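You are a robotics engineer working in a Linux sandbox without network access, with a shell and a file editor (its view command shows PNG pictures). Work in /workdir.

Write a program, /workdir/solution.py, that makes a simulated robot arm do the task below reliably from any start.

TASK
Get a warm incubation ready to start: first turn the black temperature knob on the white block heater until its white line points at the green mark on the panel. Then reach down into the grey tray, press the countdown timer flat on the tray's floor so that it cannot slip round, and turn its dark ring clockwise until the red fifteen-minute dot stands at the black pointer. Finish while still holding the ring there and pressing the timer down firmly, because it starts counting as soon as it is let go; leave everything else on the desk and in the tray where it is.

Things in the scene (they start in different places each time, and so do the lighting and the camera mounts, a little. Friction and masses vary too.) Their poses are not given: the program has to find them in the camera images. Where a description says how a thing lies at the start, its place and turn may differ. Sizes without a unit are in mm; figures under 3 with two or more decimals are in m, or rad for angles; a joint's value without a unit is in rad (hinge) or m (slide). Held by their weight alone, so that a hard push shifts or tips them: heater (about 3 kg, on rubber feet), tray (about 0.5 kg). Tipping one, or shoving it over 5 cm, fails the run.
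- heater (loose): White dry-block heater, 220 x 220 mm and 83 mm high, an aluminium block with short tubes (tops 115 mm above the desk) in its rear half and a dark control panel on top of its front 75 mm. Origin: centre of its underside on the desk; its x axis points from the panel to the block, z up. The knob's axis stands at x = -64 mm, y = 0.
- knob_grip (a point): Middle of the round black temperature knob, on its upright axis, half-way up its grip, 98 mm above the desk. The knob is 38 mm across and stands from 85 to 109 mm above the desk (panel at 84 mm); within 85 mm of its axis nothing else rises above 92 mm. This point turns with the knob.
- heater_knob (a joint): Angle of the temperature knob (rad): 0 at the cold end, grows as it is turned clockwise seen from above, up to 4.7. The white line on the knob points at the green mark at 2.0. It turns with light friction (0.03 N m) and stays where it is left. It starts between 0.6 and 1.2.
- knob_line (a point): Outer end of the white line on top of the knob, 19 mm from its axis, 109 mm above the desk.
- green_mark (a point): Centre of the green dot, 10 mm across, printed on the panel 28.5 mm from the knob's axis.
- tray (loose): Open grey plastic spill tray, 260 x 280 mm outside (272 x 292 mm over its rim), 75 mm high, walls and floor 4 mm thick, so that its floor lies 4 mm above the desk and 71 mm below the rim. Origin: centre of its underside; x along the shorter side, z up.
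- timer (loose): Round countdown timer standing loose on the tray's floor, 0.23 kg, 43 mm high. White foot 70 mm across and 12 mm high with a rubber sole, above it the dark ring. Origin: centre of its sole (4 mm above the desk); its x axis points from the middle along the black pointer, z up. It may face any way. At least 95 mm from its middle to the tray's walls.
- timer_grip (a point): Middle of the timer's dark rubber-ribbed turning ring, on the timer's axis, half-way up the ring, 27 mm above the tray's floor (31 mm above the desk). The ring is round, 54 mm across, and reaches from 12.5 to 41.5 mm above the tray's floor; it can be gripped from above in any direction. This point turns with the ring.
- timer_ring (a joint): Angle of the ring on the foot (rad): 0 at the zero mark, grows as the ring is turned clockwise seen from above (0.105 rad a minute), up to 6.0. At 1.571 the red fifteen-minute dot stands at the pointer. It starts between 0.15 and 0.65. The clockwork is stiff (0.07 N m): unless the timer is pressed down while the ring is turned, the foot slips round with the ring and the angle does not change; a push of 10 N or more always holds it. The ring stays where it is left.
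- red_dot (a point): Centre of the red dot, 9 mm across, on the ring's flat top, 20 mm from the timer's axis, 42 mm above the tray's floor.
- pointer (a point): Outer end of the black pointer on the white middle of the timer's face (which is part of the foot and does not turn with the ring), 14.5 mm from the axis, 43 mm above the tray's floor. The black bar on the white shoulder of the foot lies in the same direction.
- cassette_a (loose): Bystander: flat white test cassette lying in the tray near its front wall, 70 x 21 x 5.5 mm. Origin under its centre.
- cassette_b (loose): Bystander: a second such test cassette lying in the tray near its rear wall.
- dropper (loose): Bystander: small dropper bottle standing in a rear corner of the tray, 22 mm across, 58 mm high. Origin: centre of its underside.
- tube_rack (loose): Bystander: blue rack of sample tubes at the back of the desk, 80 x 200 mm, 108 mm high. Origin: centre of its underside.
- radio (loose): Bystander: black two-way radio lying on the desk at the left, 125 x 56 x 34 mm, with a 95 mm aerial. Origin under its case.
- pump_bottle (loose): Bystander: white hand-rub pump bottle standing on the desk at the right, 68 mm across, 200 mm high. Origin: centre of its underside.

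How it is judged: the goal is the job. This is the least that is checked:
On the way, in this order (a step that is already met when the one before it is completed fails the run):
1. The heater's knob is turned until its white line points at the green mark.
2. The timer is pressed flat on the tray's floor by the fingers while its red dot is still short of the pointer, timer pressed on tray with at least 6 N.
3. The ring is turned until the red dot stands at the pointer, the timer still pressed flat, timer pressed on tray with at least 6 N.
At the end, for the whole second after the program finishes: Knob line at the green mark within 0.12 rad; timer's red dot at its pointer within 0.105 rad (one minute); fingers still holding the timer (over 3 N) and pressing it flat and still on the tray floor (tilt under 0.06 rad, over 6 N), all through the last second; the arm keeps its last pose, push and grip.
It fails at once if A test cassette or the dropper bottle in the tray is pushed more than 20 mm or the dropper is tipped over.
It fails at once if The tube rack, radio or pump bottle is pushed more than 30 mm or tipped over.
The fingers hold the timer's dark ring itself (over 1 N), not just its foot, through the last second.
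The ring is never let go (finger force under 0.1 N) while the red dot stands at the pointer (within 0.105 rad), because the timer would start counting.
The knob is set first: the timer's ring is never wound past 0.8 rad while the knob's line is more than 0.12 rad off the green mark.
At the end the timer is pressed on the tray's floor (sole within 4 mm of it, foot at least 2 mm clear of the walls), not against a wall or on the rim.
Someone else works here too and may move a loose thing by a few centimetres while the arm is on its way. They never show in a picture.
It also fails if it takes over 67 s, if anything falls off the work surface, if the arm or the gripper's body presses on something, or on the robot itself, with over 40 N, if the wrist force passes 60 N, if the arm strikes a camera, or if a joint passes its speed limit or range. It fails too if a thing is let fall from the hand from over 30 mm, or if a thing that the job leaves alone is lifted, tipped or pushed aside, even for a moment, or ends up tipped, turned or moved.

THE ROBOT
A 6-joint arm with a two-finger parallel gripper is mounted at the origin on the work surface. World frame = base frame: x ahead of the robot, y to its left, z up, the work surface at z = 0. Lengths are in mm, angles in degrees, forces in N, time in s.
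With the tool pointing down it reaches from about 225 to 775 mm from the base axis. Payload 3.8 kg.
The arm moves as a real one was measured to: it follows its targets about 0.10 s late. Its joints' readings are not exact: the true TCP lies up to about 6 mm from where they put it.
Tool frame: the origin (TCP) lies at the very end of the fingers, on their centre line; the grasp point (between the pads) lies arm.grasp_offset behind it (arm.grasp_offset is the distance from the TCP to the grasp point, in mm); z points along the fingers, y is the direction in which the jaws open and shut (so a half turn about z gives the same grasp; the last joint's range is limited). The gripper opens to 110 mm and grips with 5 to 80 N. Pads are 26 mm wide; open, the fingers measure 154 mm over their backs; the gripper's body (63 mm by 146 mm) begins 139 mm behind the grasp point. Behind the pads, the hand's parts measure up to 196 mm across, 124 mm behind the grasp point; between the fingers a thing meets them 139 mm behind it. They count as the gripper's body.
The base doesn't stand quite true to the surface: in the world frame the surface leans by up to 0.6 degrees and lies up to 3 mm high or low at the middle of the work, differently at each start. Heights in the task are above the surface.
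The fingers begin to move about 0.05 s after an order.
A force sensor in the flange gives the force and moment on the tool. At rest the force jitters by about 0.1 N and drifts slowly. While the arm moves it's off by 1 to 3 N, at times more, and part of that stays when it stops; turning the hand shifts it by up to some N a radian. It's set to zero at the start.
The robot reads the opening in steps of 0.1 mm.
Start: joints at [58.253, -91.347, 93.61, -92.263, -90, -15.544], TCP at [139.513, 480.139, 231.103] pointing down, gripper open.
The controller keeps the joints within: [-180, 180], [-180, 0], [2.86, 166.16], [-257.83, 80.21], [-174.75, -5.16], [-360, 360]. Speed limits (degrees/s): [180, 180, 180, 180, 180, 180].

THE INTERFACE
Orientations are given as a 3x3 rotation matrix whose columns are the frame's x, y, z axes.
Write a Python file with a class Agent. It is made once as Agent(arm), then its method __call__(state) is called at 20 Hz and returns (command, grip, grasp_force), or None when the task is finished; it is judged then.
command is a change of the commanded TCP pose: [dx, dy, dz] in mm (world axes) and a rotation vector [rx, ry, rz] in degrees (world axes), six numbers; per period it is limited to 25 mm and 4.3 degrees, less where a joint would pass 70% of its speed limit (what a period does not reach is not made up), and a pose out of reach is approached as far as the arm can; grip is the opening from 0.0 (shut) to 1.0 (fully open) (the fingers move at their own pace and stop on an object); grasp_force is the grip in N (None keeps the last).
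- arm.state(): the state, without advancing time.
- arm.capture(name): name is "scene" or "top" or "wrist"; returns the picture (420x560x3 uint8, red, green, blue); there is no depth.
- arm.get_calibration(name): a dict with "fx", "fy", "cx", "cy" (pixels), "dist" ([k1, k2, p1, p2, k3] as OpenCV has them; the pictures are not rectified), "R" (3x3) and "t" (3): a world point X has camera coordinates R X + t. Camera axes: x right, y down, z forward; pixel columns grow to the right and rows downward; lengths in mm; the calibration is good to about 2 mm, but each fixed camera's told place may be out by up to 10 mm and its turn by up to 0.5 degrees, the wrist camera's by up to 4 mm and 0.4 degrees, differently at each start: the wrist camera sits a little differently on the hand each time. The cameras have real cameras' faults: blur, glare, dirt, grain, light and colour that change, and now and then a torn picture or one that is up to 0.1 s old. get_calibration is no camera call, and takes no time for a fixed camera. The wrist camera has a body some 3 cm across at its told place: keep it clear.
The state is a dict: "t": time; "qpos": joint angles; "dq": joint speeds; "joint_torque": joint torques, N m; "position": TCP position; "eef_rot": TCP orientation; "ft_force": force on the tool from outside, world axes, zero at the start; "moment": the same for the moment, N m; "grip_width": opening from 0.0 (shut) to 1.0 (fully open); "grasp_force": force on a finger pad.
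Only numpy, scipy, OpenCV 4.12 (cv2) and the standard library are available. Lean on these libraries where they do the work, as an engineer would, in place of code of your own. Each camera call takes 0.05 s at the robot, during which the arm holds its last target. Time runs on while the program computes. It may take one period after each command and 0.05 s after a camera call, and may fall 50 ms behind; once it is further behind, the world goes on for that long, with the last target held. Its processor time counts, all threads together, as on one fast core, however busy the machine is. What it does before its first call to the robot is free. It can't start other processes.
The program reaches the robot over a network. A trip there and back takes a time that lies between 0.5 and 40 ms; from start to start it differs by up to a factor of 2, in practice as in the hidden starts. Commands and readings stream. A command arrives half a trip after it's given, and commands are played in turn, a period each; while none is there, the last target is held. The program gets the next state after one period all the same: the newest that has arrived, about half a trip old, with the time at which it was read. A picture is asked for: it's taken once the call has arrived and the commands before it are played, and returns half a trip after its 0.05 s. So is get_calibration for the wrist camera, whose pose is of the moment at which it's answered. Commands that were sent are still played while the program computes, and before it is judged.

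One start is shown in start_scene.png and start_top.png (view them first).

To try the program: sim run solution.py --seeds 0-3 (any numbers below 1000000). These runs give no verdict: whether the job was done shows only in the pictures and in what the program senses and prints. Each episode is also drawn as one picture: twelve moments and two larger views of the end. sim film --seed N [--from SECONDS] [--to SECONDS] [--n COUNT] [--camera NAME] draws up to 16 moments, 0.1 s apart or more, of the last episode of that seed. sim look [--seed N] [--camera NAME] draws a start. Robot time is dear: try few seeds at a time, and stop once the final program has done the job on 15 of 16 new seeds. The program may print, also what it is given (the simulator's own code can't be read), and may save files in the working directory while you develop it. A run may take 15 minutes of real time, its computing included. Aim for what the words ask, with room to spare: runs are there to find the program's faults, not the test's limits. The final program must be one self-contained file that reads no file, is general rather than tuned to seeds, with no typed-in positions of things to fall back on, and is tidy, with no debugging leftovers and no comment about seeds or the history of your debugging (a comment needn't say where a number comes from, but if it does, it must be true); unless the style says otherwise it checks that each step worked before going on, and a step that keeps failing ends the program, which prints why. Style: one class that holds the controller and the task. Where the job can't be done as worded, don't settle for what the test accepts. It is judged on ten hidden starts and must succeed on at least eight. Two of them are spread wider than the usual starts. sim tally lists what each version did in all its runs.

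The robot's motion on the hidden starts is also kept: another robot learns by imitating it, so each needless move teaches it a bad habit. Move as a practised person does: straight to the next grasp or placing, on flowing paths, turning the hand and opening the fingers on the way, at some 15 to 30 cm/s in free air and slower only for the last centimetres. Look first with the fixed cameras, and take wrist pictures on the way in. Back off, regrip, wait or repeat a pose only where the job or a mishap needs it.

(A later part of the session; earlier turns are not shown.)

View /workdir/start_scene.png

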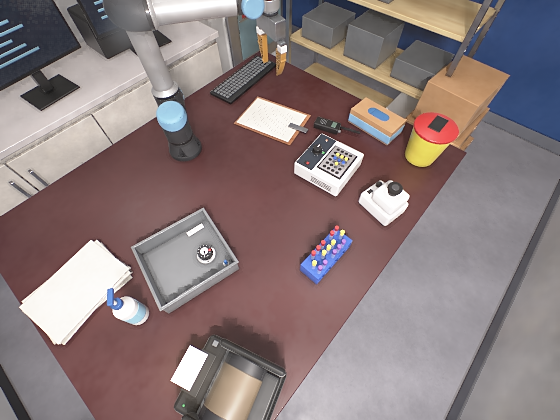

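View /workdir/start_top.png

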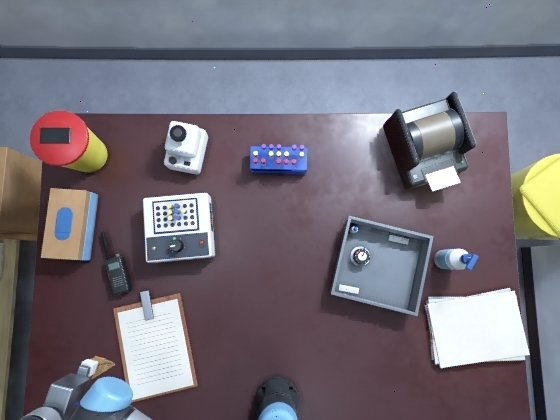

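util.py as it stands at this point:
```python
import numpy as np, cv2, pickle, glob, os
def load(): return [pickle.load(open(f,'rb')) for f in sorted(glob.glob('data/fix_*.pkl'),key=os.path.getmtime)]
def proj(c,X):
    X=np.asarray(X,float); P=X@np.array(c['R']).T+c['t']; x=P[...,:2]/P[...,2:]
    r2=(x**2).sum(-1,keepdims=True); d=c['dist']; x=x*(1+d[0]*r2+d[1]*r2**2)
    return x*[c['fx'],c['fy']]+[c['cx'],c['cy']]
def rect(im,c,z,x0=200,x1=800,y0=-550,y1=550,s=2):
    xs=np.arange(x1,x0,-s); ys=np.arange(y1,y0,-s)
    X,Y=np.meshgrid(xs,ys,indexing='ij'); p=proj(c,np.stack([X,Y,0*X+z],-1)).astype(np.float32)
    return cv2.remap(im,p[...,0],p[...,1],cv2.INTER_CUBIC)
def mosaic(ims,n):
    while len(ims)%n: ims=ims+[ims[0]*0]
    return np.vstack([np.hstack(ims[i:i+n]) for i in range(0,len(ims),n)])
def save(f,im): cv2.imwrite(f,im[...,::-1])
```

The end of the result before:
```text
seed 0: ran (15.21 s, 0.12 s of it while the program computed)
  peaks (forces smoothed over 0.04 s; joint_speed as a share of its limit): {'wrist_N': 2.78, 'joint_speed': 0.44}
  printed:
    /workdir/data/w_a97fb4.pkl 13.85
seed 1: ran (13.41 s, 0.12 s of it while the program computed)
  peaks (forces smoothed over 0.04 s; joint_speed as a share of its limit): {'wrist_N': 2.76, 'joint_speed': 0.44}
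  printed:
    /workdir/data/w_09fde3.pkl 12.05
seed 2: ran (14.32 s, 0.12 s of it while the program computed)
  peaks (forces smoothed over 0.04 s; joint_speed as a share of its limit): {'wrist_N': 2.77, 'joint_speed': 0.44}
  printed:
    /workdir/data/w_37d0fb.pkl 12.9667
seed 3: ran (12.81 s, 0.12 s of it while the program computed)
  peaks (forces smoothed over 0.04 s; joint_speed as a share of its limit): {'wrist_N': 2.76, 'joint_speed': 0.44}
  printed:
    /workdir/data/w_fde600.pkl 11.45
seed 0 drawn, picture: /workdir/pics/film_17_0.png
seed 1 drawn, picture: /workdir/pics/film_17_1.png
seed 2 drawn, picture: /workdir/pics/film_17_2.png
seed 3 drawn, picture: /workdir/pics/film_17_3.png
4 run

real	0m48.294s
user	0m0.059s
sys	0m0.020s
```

```bash
cd /workdir; python3 -c "
from util import *
W=[pickle.load(open(f,'rb')) for f in sorted(glob.glob('data/w_*.pkl'),key=os.path.getmtime)]
save('a.png',mosaic([l['im'] for w in W for l in w['log'][1:4]],3))
save('b.png',mosaic([l['im'] for w in W for l in w['log'][4:]],3))
for w in W:
  for l in w['log']:
    R=l['st']['eef_rot'];c=l['cal']
    print(l['tag'],l['st']['position'].round(1),l['st']['ft_force'].round(1),(R.T@(-c['R'].T@c['t']-l['st']['position'])).round(2),(R.T@c['R'].T)[:,2].round(4),c['fx'],c['cx'],round(l['st']['grip_width'],3))
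"
```

View /workdir/a.png

View /workdir/b.png

```text
start [139.5 480.1 231.1] [-0.1  0.3  0. ] [ -76.86    1.25 -220.34] [0.2359 0.     0.9718] 378.34999999999997 280.375 1.0
k200 [453.9 183.3 200. ] [-0.3 -0.5 -0.6] [ -76.86    1.26 -220.34] [2.358e-01 1.000e-04 9.718e-01] 378.34999999999997 280.375 0.6
k130 [453.9 183.3 130. ] [-0.1 -0.1 -0.3] [ -76.85    1.25 -220.34] [2.359e-01 1.000e-04 9.718e-01] 378.34999999999997 280.375 0.6
k130b [453.9 183.3 130. ] [ 0.3 -1.2 -1. ] [ -76.85    1.24 -220.34] [0.2358 0.     0.9718] 378.34999999999997 280.375 0.4
t160 [ 498.  -296.5  160. ] [-0.3 -0.2 -0.6] [ -76.86    1.25 -220.34] [0.2358 0.     0.9718] 378.34999999999997 280.375 0.7
t70 [ 498.  -296.5   70. ] [ 0.3 -1.1 -0.3] [ -76.86    1.26 -220.35] [0.2358 0.     0.9718] 378.34999999999997 280.375 0.7
t70b [ 498.  -296.5   70. ] [-0.8 -2.  -0.9] [ -76.86    1.24 -220.37] [0.2358 0.     0.9718] 378.34999999999997 280.375 0.5
start [139.5 480.1 231.1] [-0.3  0.2  0.1] [ -76.84    1.24 -220.37] [0.2358 0.     0.9718] 378.34999999999997 280.375 1.0
k200 [ 524.  -231.5  200. ] [ 0.  -0.3  0.1] [ -76.84    1.24 -220.38] [0.2358 0.     0.9718] 378.34999999999997 280.375 0.6
k130 [ 524.  -231.5  130. ] [-0.5 -1.   0.7] [ -76.86    1.25 -220.36] [0.2358 0.     0.9718] 378.34999999999997 280.375 0.6
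k130b [ 524.1 -231.5  130. ] [-2.6 -0.8  0.7] [ -76.85    1.25 -220.34] [0.2359 0.     0.9718] 378.34999999999997 280.375 0.4
t160 [499.  151.5 160. ] [-0.5 -1.7 -0.4] [ -76.84    1.24 -220.36] [0.2358 0.     0.9718] 378.34999999999997 280.375 0.7
t70 [499.  151.5  70. ] [-0.5 -0.5  0.9] [ -76.85    1.24 -220.36] [0.2358 0.     0.9718] 378.34999999999997 280.375 0.7
t70b [499.  151.5  70. ] [-2.3 -1.1  0.5] [ -76.85    1.25 -220.36] [0.2358 0.     0.9718] 378.34999999999997 280.375 0.5
start [139.5 480.1 231.1] [ 0.   0.2 -0.1] [ -76.86    1.24 -220.36] [0.2358 0.     0.9718] 378.34999999999997 280.375 1.0
k200 [498.5 292.5 200. ] [-1.3  0.6 -0.2] [ -76.84    1.23 -220.35] [0.2359 0.     0.9718] 378.34999999999997 280.375 0.6
k130 [498.5 292.5 130. ] [-0.5  0.5  0.3] [ -76.86    1.24 -220.37] [0.2358 0.     0.9718] 378.34999999999997 280.375 0.6
k130b [498.5 292.5 130. ] [-3.9 -0.1  1. ] [ -76.86    1.24 -220.36] [0.2358 0.     0.9718] 378.34999999999997 280.375 0.4
t160 [ 604.  -314.5  160. ] [-2.3  0.5 -0. ] [ -76.84    1.24 -220.36] [0.2358 0.     0.9718] 378.34999999999997 280.375 0.7
t70 [ 604.  -314.5   70. ] [-1.8 -0.1  0.4] [ -76.86    1.25 -220.35] [0.2358 0.     0.9718] 378.34999999999997 280.375 0.7
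t70b [ 604.  -314.5   70. ] [-5.4  1.4  0.1] [ -76.86    1.25 -220.36] [0.2358 0.     0.9718] 378.34999999999997 280.375 0.5
start [139.5 480.1 231.1] [-0.2  0.2 -0.3] [ -76.86    1.24 -220.33] [0.2359 0.     0.9718] 378.34999999999997 280.375 1.0
k200 [ 558.2 -267.4  200. ] [ 3.  -1.9  0.1] [ -76.85    1.24 -220.34] [2.358e-01 1.000e-04 9.718e-01] 378.34999999999997 280.375 0.6
k130 [ 558.2 -267.4  130. ] [ 3.4 -1.9 -0.2] [ -76.85    1.25 -220.36] [0.2358 0.     0.9718] 378.34999999999997 280.375 0.6
k130b [ 558.2 -267.4  130. ] [ 4.1 -7.2 -0.1] [ -76.85    1.23 -220.35] [0.2358 0.     0.9718] 378.34999999999997 280.375 0.4
t160 [524. 218. 160.] [ 2.7 -2.5 -0.8] [ -76.86    1.25 -220.35] [0.2358 0.     0.9718] 378.34999999999997 280.375 0.7
t70 [524. 218.  70.] [ 3.4 -2.   0. ] [ -76.86    1.24 -220.35] [0.2358 0.     0.9718] 378.34999999999997 280.375 0.7
t70b [524. 218.  70.] [ 3.2 -8.   0.3] [ -76.87    1.24 -220.34] [0.2359 0.     0.9718] 378.34999999999997 280.375 0.5
```

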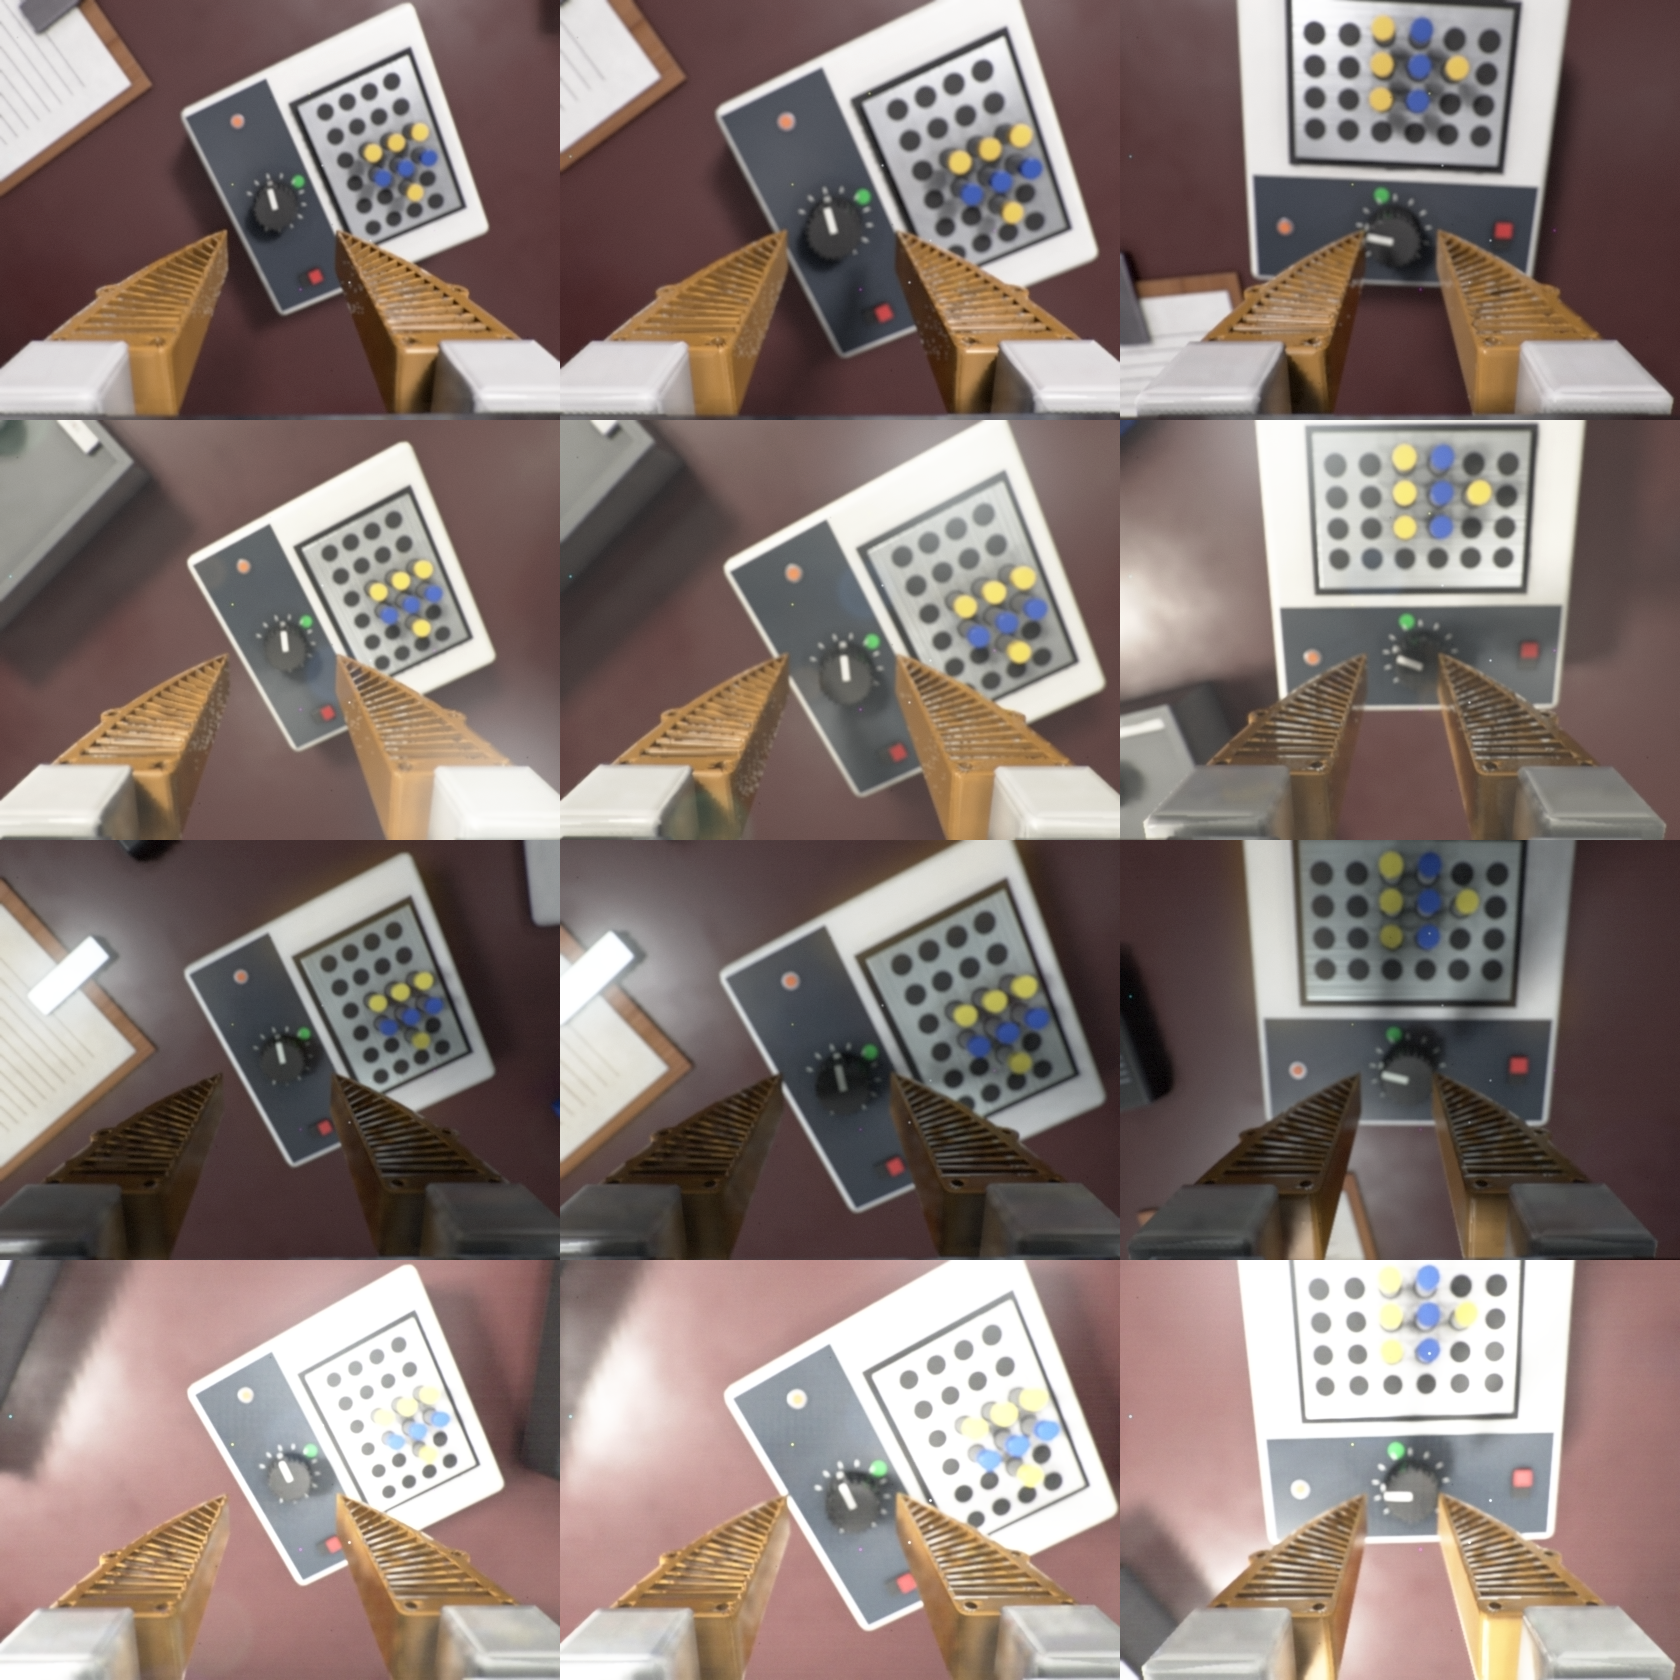

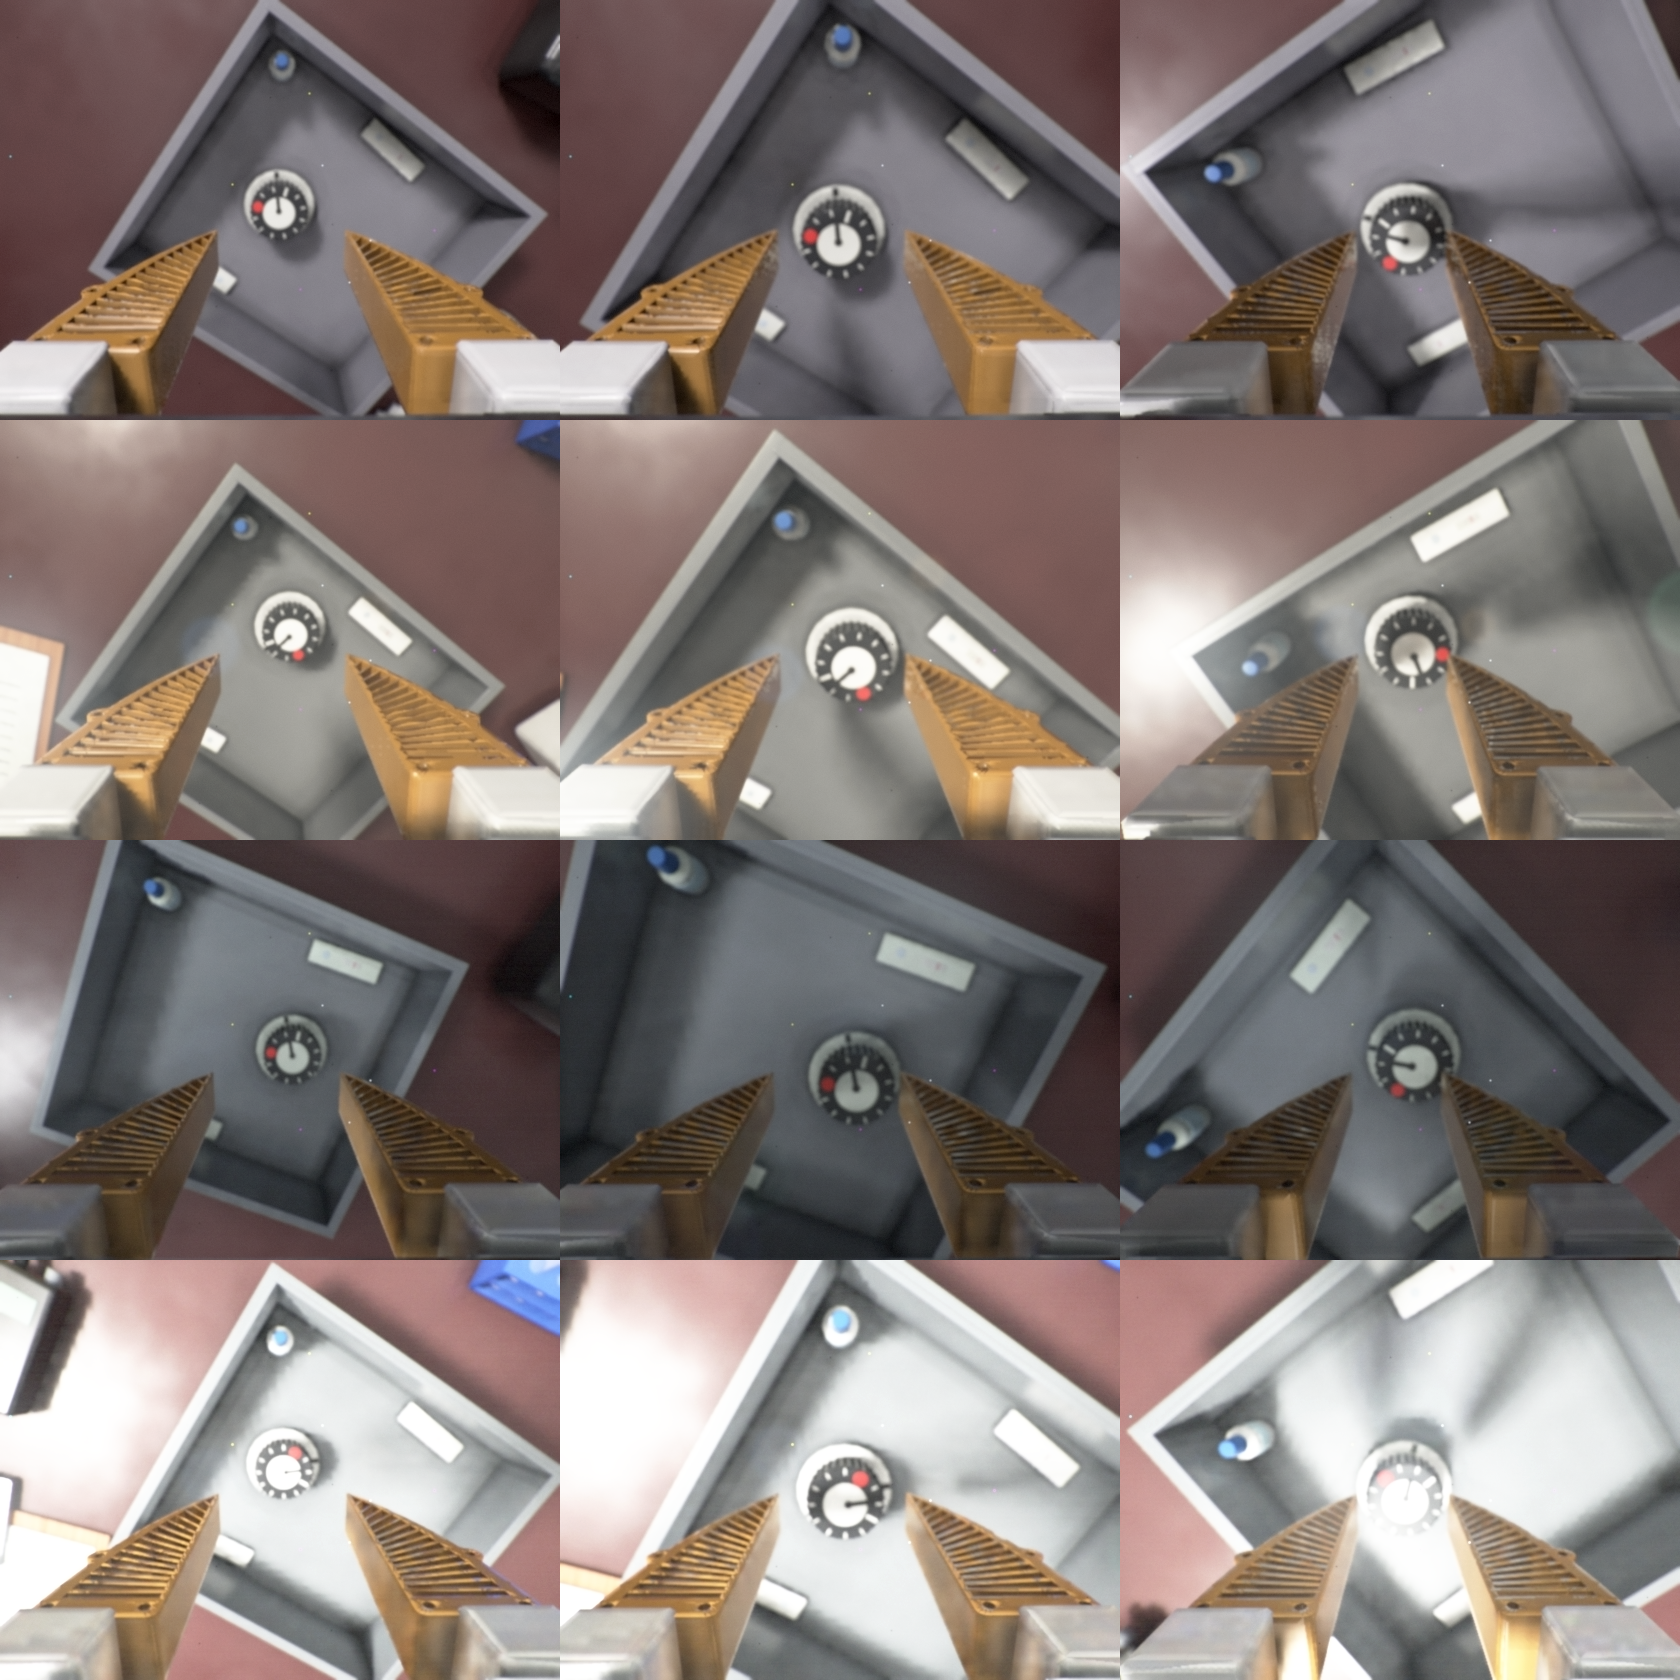

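```bash
cd /workdir; cat >> util.py <<'E'
def loadw(): return [pickle.load(open(f,'rb')) for f in sorted(glob.glob('data/w_*.pkl'),key=os.path.getmtime)]
def planeview(im,c,c0,a,z,half,s):
    u=np.arange(half,-half-.01,-s); X,Y=np.meshgrid(u,u,indexing='ij'); co,si=np.cos(a),np.sin(a)
    p=proj(c,np.stack([c0[0]+co*X-si*Y,c0[1]+si*X+co*Y,0*X+z],-1)).astype(np.float32)
    return cv2.remap(im,p[...,0],p[...,1],cv2.INTER_CUBIC)
E
python3 -c "
from util import *
W=loadw()
z=lambda im:cv2.resize(im[200:420,80:480],None,fx=4,fy=4,interpolation=cv2.INTER_CUBIC)
save('a.png',np.vstack([z(W[0]['log'][3]['im']),z(W[0]['log'][5]['im'])]))
w=W[1];l=w['log'][1]
save('b.png',planeview(l['im'],l['cal'],w['k']+64*np.array([np.cos(w['a']),np.sin(w['a'])]),w['a'],84,125,.25))
save('c.png',mosaic([planeview(l['im'],l['cal'],w['m'],0,46,50,.25) for w in W for l in w['log'][4:]],3))
"
```

View /workdir/a.png

View /workdir/b.png

View /workdir/c.png

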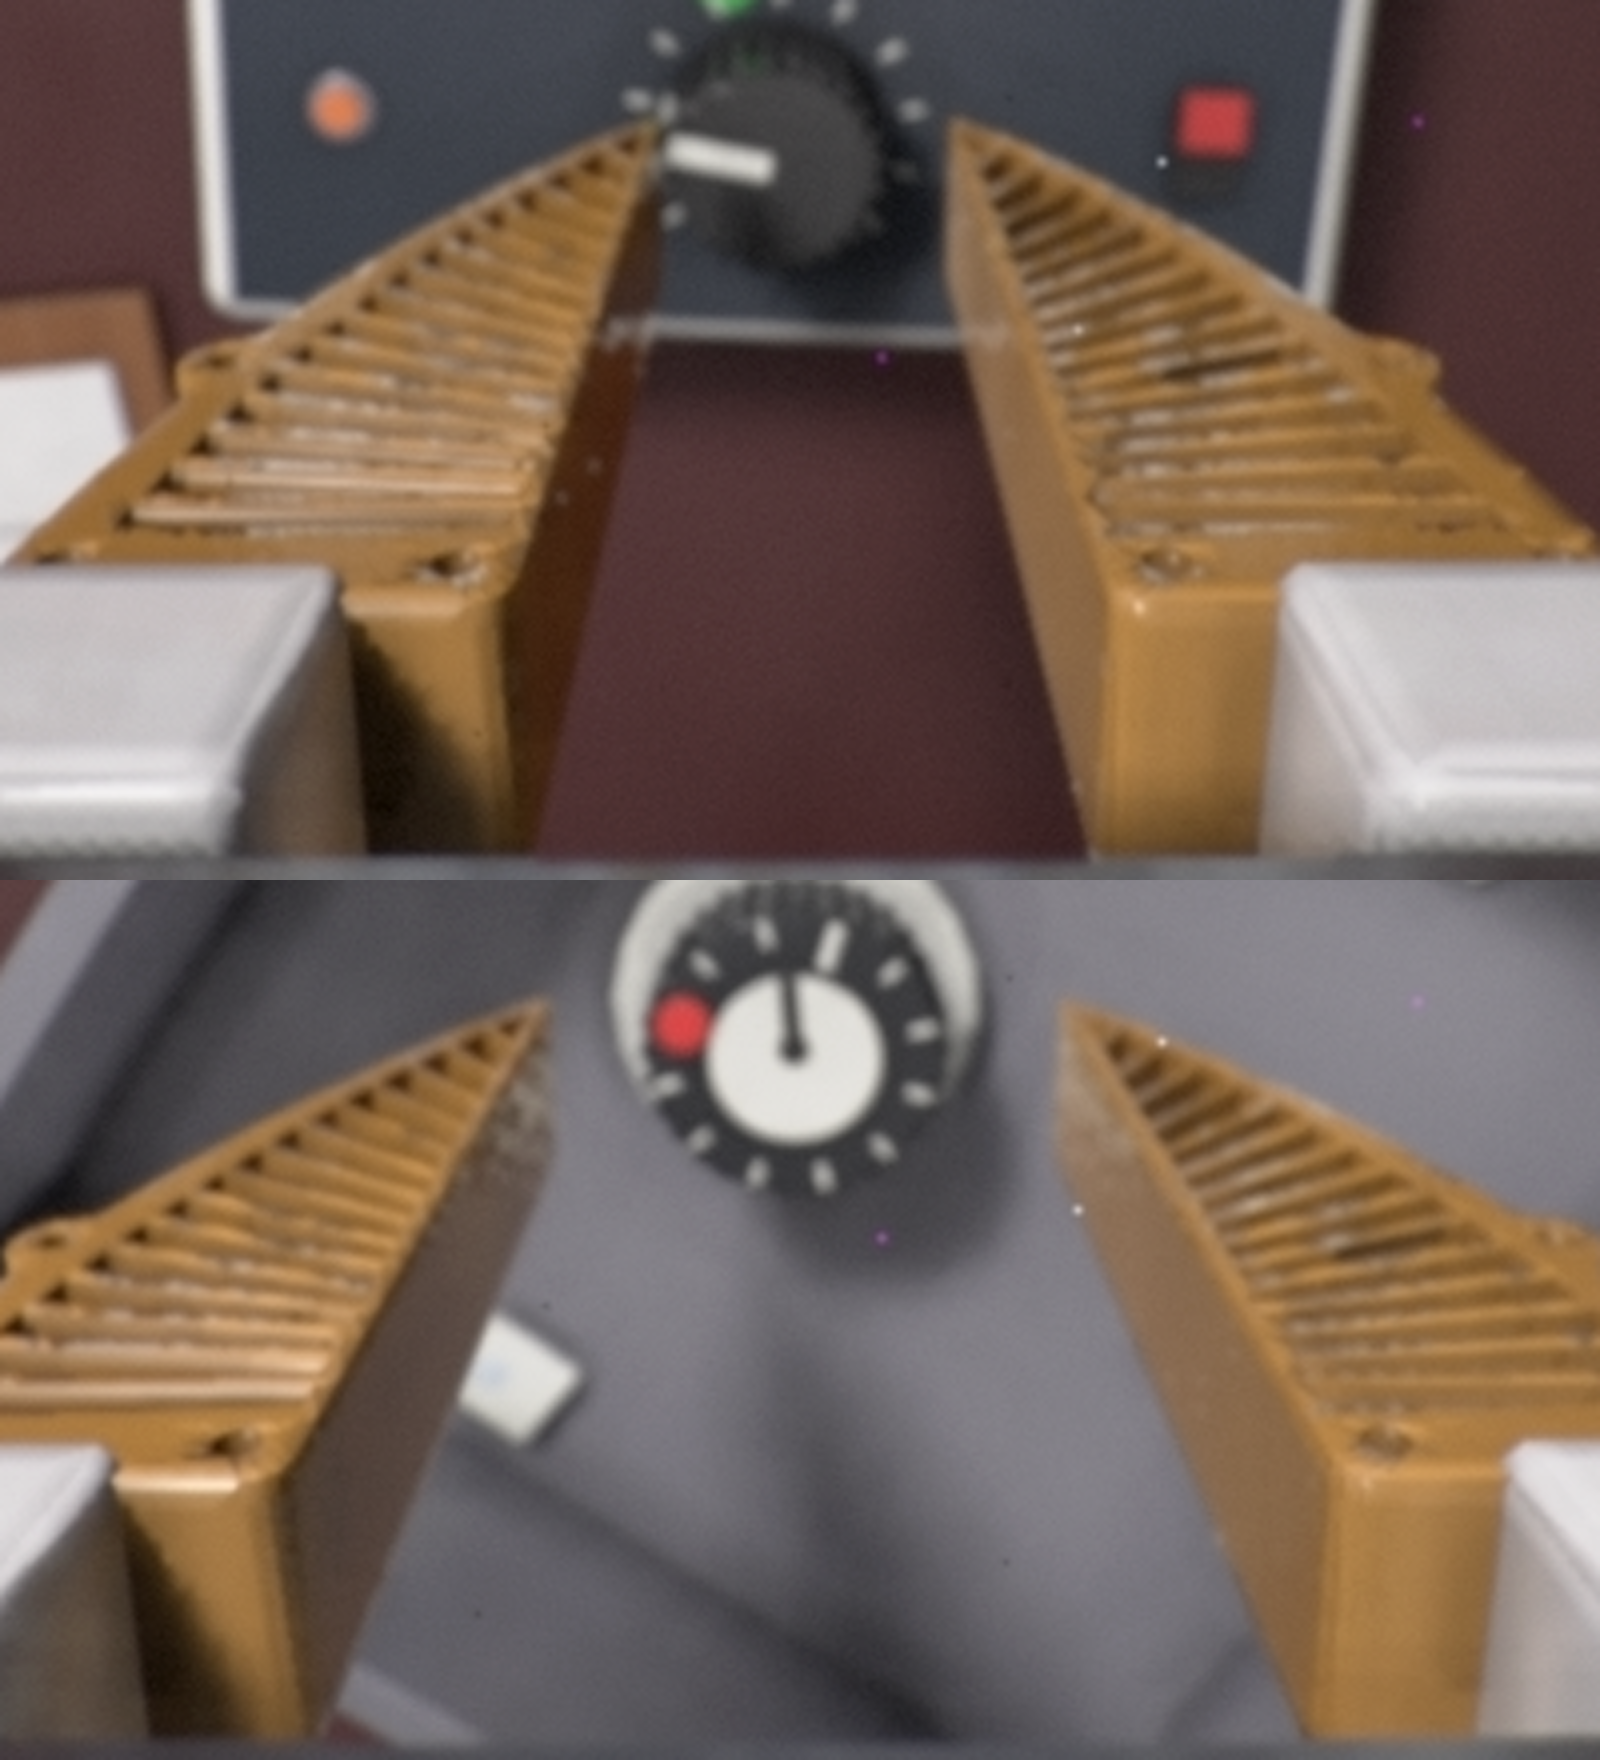

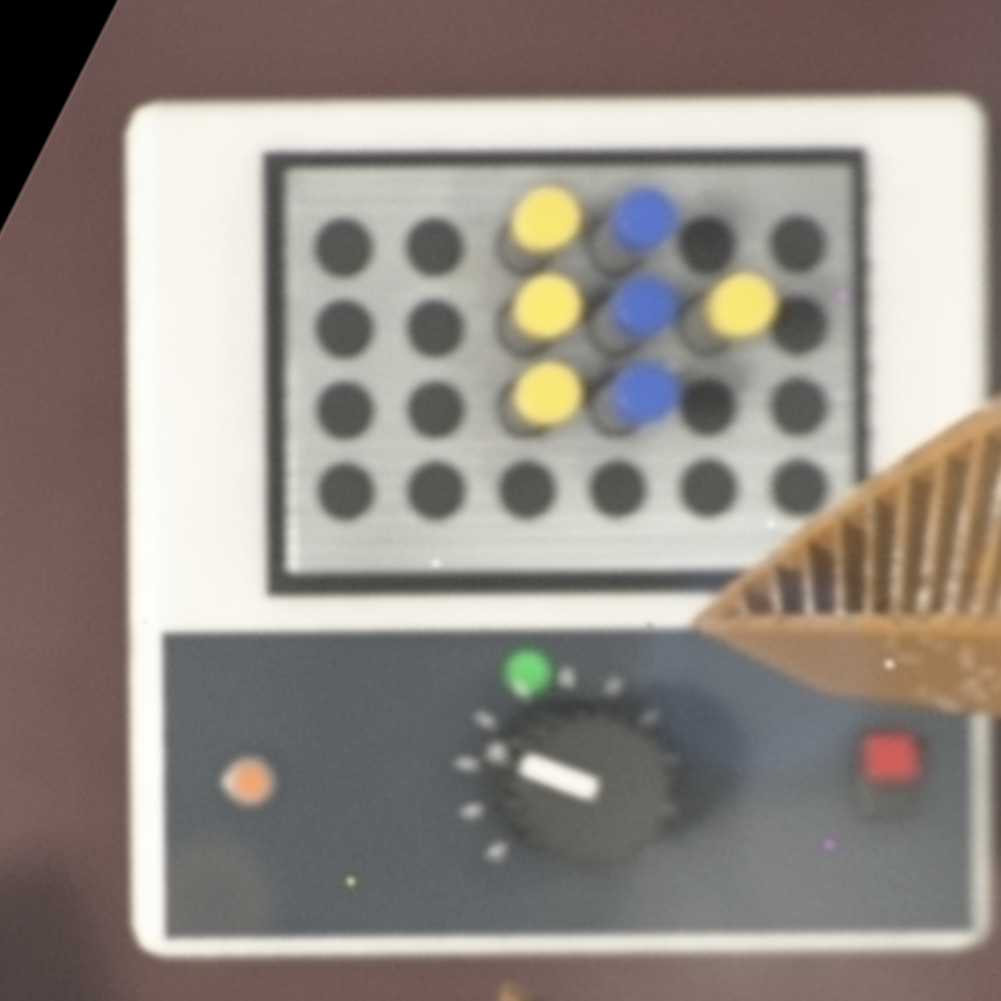

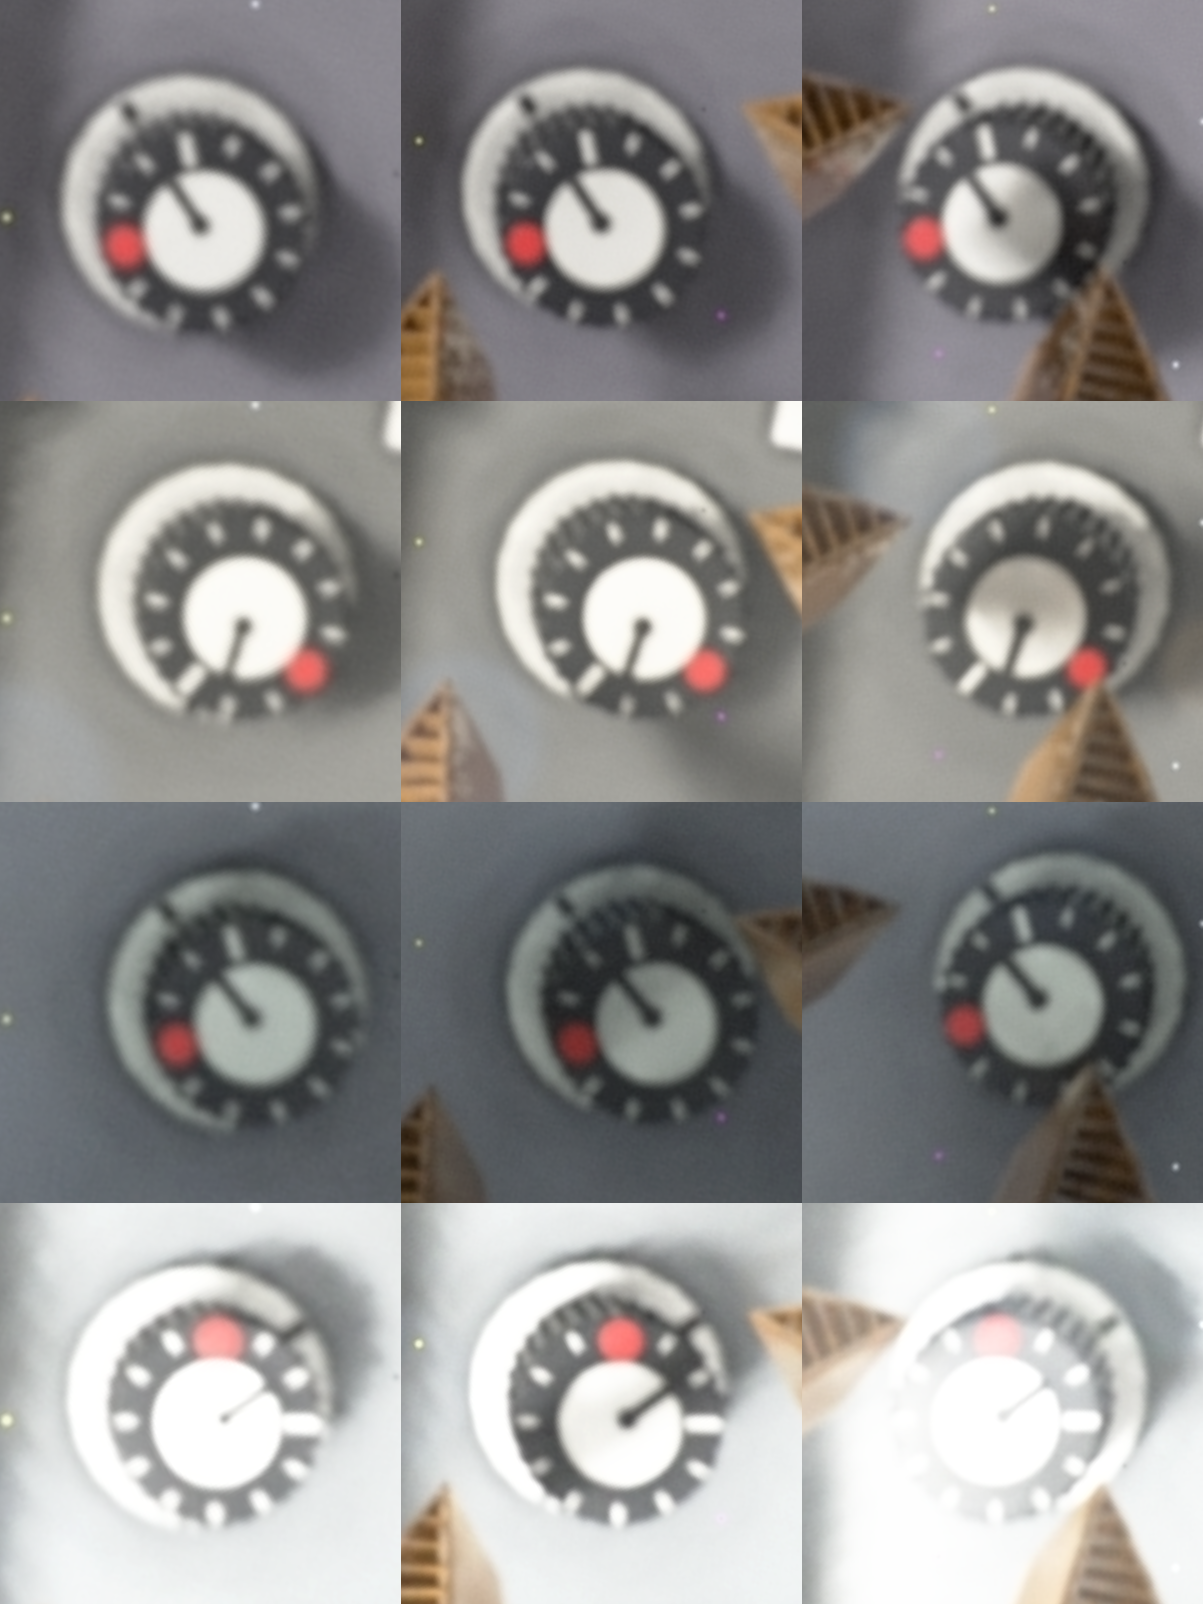

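```bash
cd /workdir; cat > geo.py <<'E'
from util import *
from scipy.optimize import least_squares
from scipy.spatial.transform import Rotation as Ro
np.set_printoptions(precision=2,suppress=True,linewidth=200)
W=loadw()
def KK(c): return np.array([[c['fx'],0,c['cx']],[0,c['fy'],c['cy']],[0,0,1]])
def prep(l):
    c=l['cal'];K=KK(c); l['u']=cv2.GaussianBlur(cv2.undistort(l['im'],K,c['dist']).astype(np.float32),(0,0),.8); l['K']=K
    T=np.eye(4);T[:3,:3]=l['st']['eef_rot'];T[:3,3]=l['st']['position']; l['T']=T
    C=np.eye(4);C[:3,:3]=c['R'];C[:3,3]=c['t']; l['M']=C@T
for w in W:
    for l in w['log']: prep(l)
def circ(cx,cy,r,z,n,s=1):
    a=np.arange(n)*2*np.pi/n; return np.c_[cx+r*np.cos(a),cy+r*np.sin(a),np.full(n,z),-s*np.sin(a),s*np.cos(a),0*a]
def seg(a,b,n):
    a,b=np.array(a,float),np.array(b,float); u=(np.arange(n)[:,None]+.5)/n; return np.c_[a+u*(b-a),np.tile((b-a)/np.linalg.norm(b-a),(n,1))]
def poly(pts,z,n): return np.vstack([seg([*pts[i-1],z],[*pts[i],z],n) for i in range(len(pts))])
def place(E,x,y,z,a):
    R=Ro.from_euler('z',a).as_matrix(); return np.c_[E[:,:3]@R.T+[x,y,z],E[:,3:]@R.T]
def pr(P,X): q=X@P[:,:3].T+P[:,3]; return q[:,:2]/q[:,2:]
def Pm(l,m,tool=False):
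    D=np.eye(4);D[:3,:3]=Ro.from_rotvec(np.radians(m[3:6])).as_matrix();D[:3,3]=m[:3]
    M=D@l['M']
    return l['K']@(M if tool else M@np.linalg.inv(l['T']))[:3]
def find(img,P,E,reach,pol=True):
    a=pr(P,E[:,:3]);t=pr(P,E[:,:3]+.1*E[:,3:])-a;t/=np.linalg.norm(t,axis=1)[:,None];n=np.c_[t[:,1],-t[:,0]]
    s=np.arange(-reach-1,reach+1.01,.5);q=(a[:,None]+s[None,:,None]*n[:,None]).astype(np.float32)
    v=cv2.remap(img,q[...,0],q[...,1],cv2.INTER_CUBIC,borderMode=cv2.BORDER_REPLICATE); g=v[:,2:]-v[:,:-2]
    g=g[...,1] if pol else np.linalg.norm(g,axis=2)
    i=g[:,1:-1].argmax(1)+1;r=np.arange(len(a));l,c,h=g[r,i-1],g[r,i],g[r,i+1]
    ok=(c>=l)&(c>=h)&(c>2)&(a>3).all(1)&(a<[556,410]).all(1); d=s[i+1]+.25*(l-h)/np.minimum(l-2*c+h,-1e-6)
    return a+np.where(ok,d,0)[:,None]*n,n,ok*1.
def heat(g):
    x0,px,py,zb,rh,xf,xr,hy,gx,gy,lx,ly=g
    E=[circ(x0+i*px,(j-2.5)*py,rh,zb,10,-1) for i in range(4) for j in range(6) if i==0 or j in(0,4,5) or (j==1 and i!=2)]
    E+=[poly([(xf,-hy),(xf,hy),(xr,hy),(xr,-hy)],84,30),circ(gx,gy,5,84,16)]
    return np.vstack(E)
if __name__=='__main__':
  g=np.array([73,20.3,22.6,90,7,-38.5,38,101,26.8,9.7,0,0.])
  L=[(i,l) for i,w in enumerate(W) for l in w['log'][1:4]]
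  for i,l in L:
    w=W[i];P=Pm(l,np.zeros(6));best=None
    gm=cv2.GaussianBlur(l['u'][...,1],(0,0),1.5);E=heat(g)
    for dx in range(-16,17,2):
      for dy in range(-16,17,2):
        for da in np.radians([-4,-2,0,2,4]):
          F=place(E,w['k'][0]+dx,w['k'][1]+dy,0,w['a']+da);nn=np.c_[-F[:,4],F[:,3],0*F[:,0]]*2
          a=pr(P,F[:,:3]+nn).astype(np.float32);b=pr(P,F[:,:3]-nn).astype(np.float32)
          s=(cv2.remap(gm,a[None],None,1)-cv2.remap(gm,b[None],None,1)).mean()
          if best is None or s>best[0]: best=(s,[w['k'][0]+dx,w['k'][1]+dy,0,w['a']+da,0])
    p=np.array(best[1])
    for reach in(5,3,2):
        q,n,ok=find(l['u'],P,place(E,*p[:4]),reach)
        r=least_squares(lambda p:ok*(((pr(P,place(E,*p[:4])[:,:3])-q)*n).sum(1)+p[4]),p,loss='cauchy',f_scale=.5,x_scale='jac');p=r.x
    l['p']=p;print(i,l['tag'],p,ok.mean(),np.median(abs(r.fun)))
  # bundle: geometry, per start heater pose with tilt and mount
  n=len(W);x=np.r_[g,np.concatenate([np.r_[w['log'][2]['p'][:4],0,0,np.zeros(6)] for w in W]),np.zeros(len(L))]
  def pts(x,i):
    h=x[12+12*i:24+12*i];E=heat(x[:12]);E[:,2]+=E[:,0]*h[4]/100+E[:,1]*h[5]/100; return place(E,*h[:4]),h[6:]
  obs=[find(l['u'],Pm(l,np.zeros(6)),place(heat(g),*l['p'][:4]),3) for i,l in L]
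  def res(x):
    o=[]
    for k,((i,l),(q,nn,ok)) in enumerate(zip(L,obs)):
        E,m=pts(x,i);o.append(ok*(((pr(Pm(l,m),E[:,:3])-q)*nn).sum(1)+x[12+12*n+k]))
    for i in range(n): o.append(x[16+12*i:24+12*i]/[.6,.6,2,2,2,.25,.25,.25]*.3)
    o.append([(x[5]+x[6]+.5)*.01,(np.hypot(x[8],x[9])-28.5)*3,x[10],x[11]])
    return np.concatenate(o)
  for it in range(3):
    r=least_squares(res,x,loss='cauchy',f_scale=.5,x_scale='jac',max_nfev=25);x=r.x
    obs=[find(l['u'],Pm(l,pts(x,i)[1]),pts(x,i)[0],2) for i,l in L]
    print(x[:12],np.median(abs(r.fun)))
  print(x[12:12+12*n].reshape(n,12),x[12+12*n:]); np.save('data/ba.npy',x)
  ims=[]
  for z,half,cx in((84,125,64),(109,30,0)):
    acc=0
    for i,l in L:
      if l['tag']=='k130b':continue
      h=x[12+12*i:24+12*i];u=np.arange(half,-half-.01,-half/500);X,Y=np.meshgrid(u+cx,u,indexing='ij')
      E=place(np.c_[X.ravel(),Y.ravel(),z+0*X.ravel(),np.zeros((X.size,3))],*h[:4]);p=pr(Pm(l,h[6:]),E[:,:3]).reshape(*X.shape,2).astype(np.float32)
      acc=acc+cv2.remap(l['u'],p,None,cv2.INTER_CUBIC)/8
    ims.append(acc.clip(0,255).astype(np.uint8))
  save('a.png',np.hstack(ims))
E
time python3 geo.py
```

View /workdir/a.png

```text
0 k200 [448.05 186.41  -2.12   0.06   0.08] 0.9771241830065359 0.26396740986915374
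0 k130 [448.4  186.44  -1.99   0.06   0.04] 0.8758169934640523 0.22240170286408295
0 k130b [448.05 189.02  -2.25   0.06   0.07] 0.9575163398692811 0.37725398992024484
1 k200 [ 510.68 -244.83   -3.14   -0.41    0.15] 0.9934640522875817 0.31724649260223453
1 k130 [ 510.7  -244.56   -3.12   -0.41    0.26] 0.9509803921568627 0.4097854255976947
1 k130b [ 509.9  -240.01   -4.21   -0.41    0.23] 0.954248366013072 0.3218991286100961
2 k200 [493.31 283.88   0.61  -0.01   0.16] 0.9607843137254902 0.4594745772725976
2 k130 [493.37 283.32   0.22  -0.     0.09] 0.8790849673202614 0.3843446887636254
2 k130b [494.92 288.61  -1.05  -0.     0.21] 0.8562091503267973 0.27478023330273027
3 k200 [ 554.04 -275.68    2.06   -0.61   -0.78] 0.9248366013071896 0.35694404450620815
3 k130 [ 554.42 -275.79    2.21   -0.61   -0.69] 0.8529411764705882 0.32559552867039354
3 k130b [ 554.51 -272.43    1.12   -0.6    -0.89] 0.9640522875816994 0.42622190090639445
[ 72.58  20.01  22.44  90.14   7.25 -39.39  38.36 102.41  27.    10.17   0.     0.  ] 0.16914438670777543
[ 72.12  20.01  22.43  90.11   7.24 -39.78  37.93 102.36  26.63  10.15   0.     0.  ] 0.166624506245445
[ 72.11  20.    22.43  90.15   7.22 -39.75  37.91 102.31  26.64  10.12   0.    -0.  ] 0.16845677602391912
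[[ 450.65  188.1    -2.01    0.06    1.91    0.51   -0.56    0.36    0.08   -0.25   -0.11   -0.01]
 [ 514.77 -242.14   -3.84   -0.41    1.11    0.83   -0.98    3.38    0.4    -0.19    0.22    0.06]
 [ 499.21  284.95    0.9    -0.     -0.09    0.52   -3.86    2.26    0.38   -0.2     0.02    0.04]
 [ 558.32 -275.4     1.92   -0.61    0.6     0.25    1.      2.86    0.4    -0.2    -0.27   -0.07]] [-0.35 -0.5  -0.46 -0.3  -0.29 -0.37 -0.28 -0.4  -0.37 -1.39 -1.5  -1.51]

real	1m10.915s
user	1m28.623s
sys	0m6.985s
```

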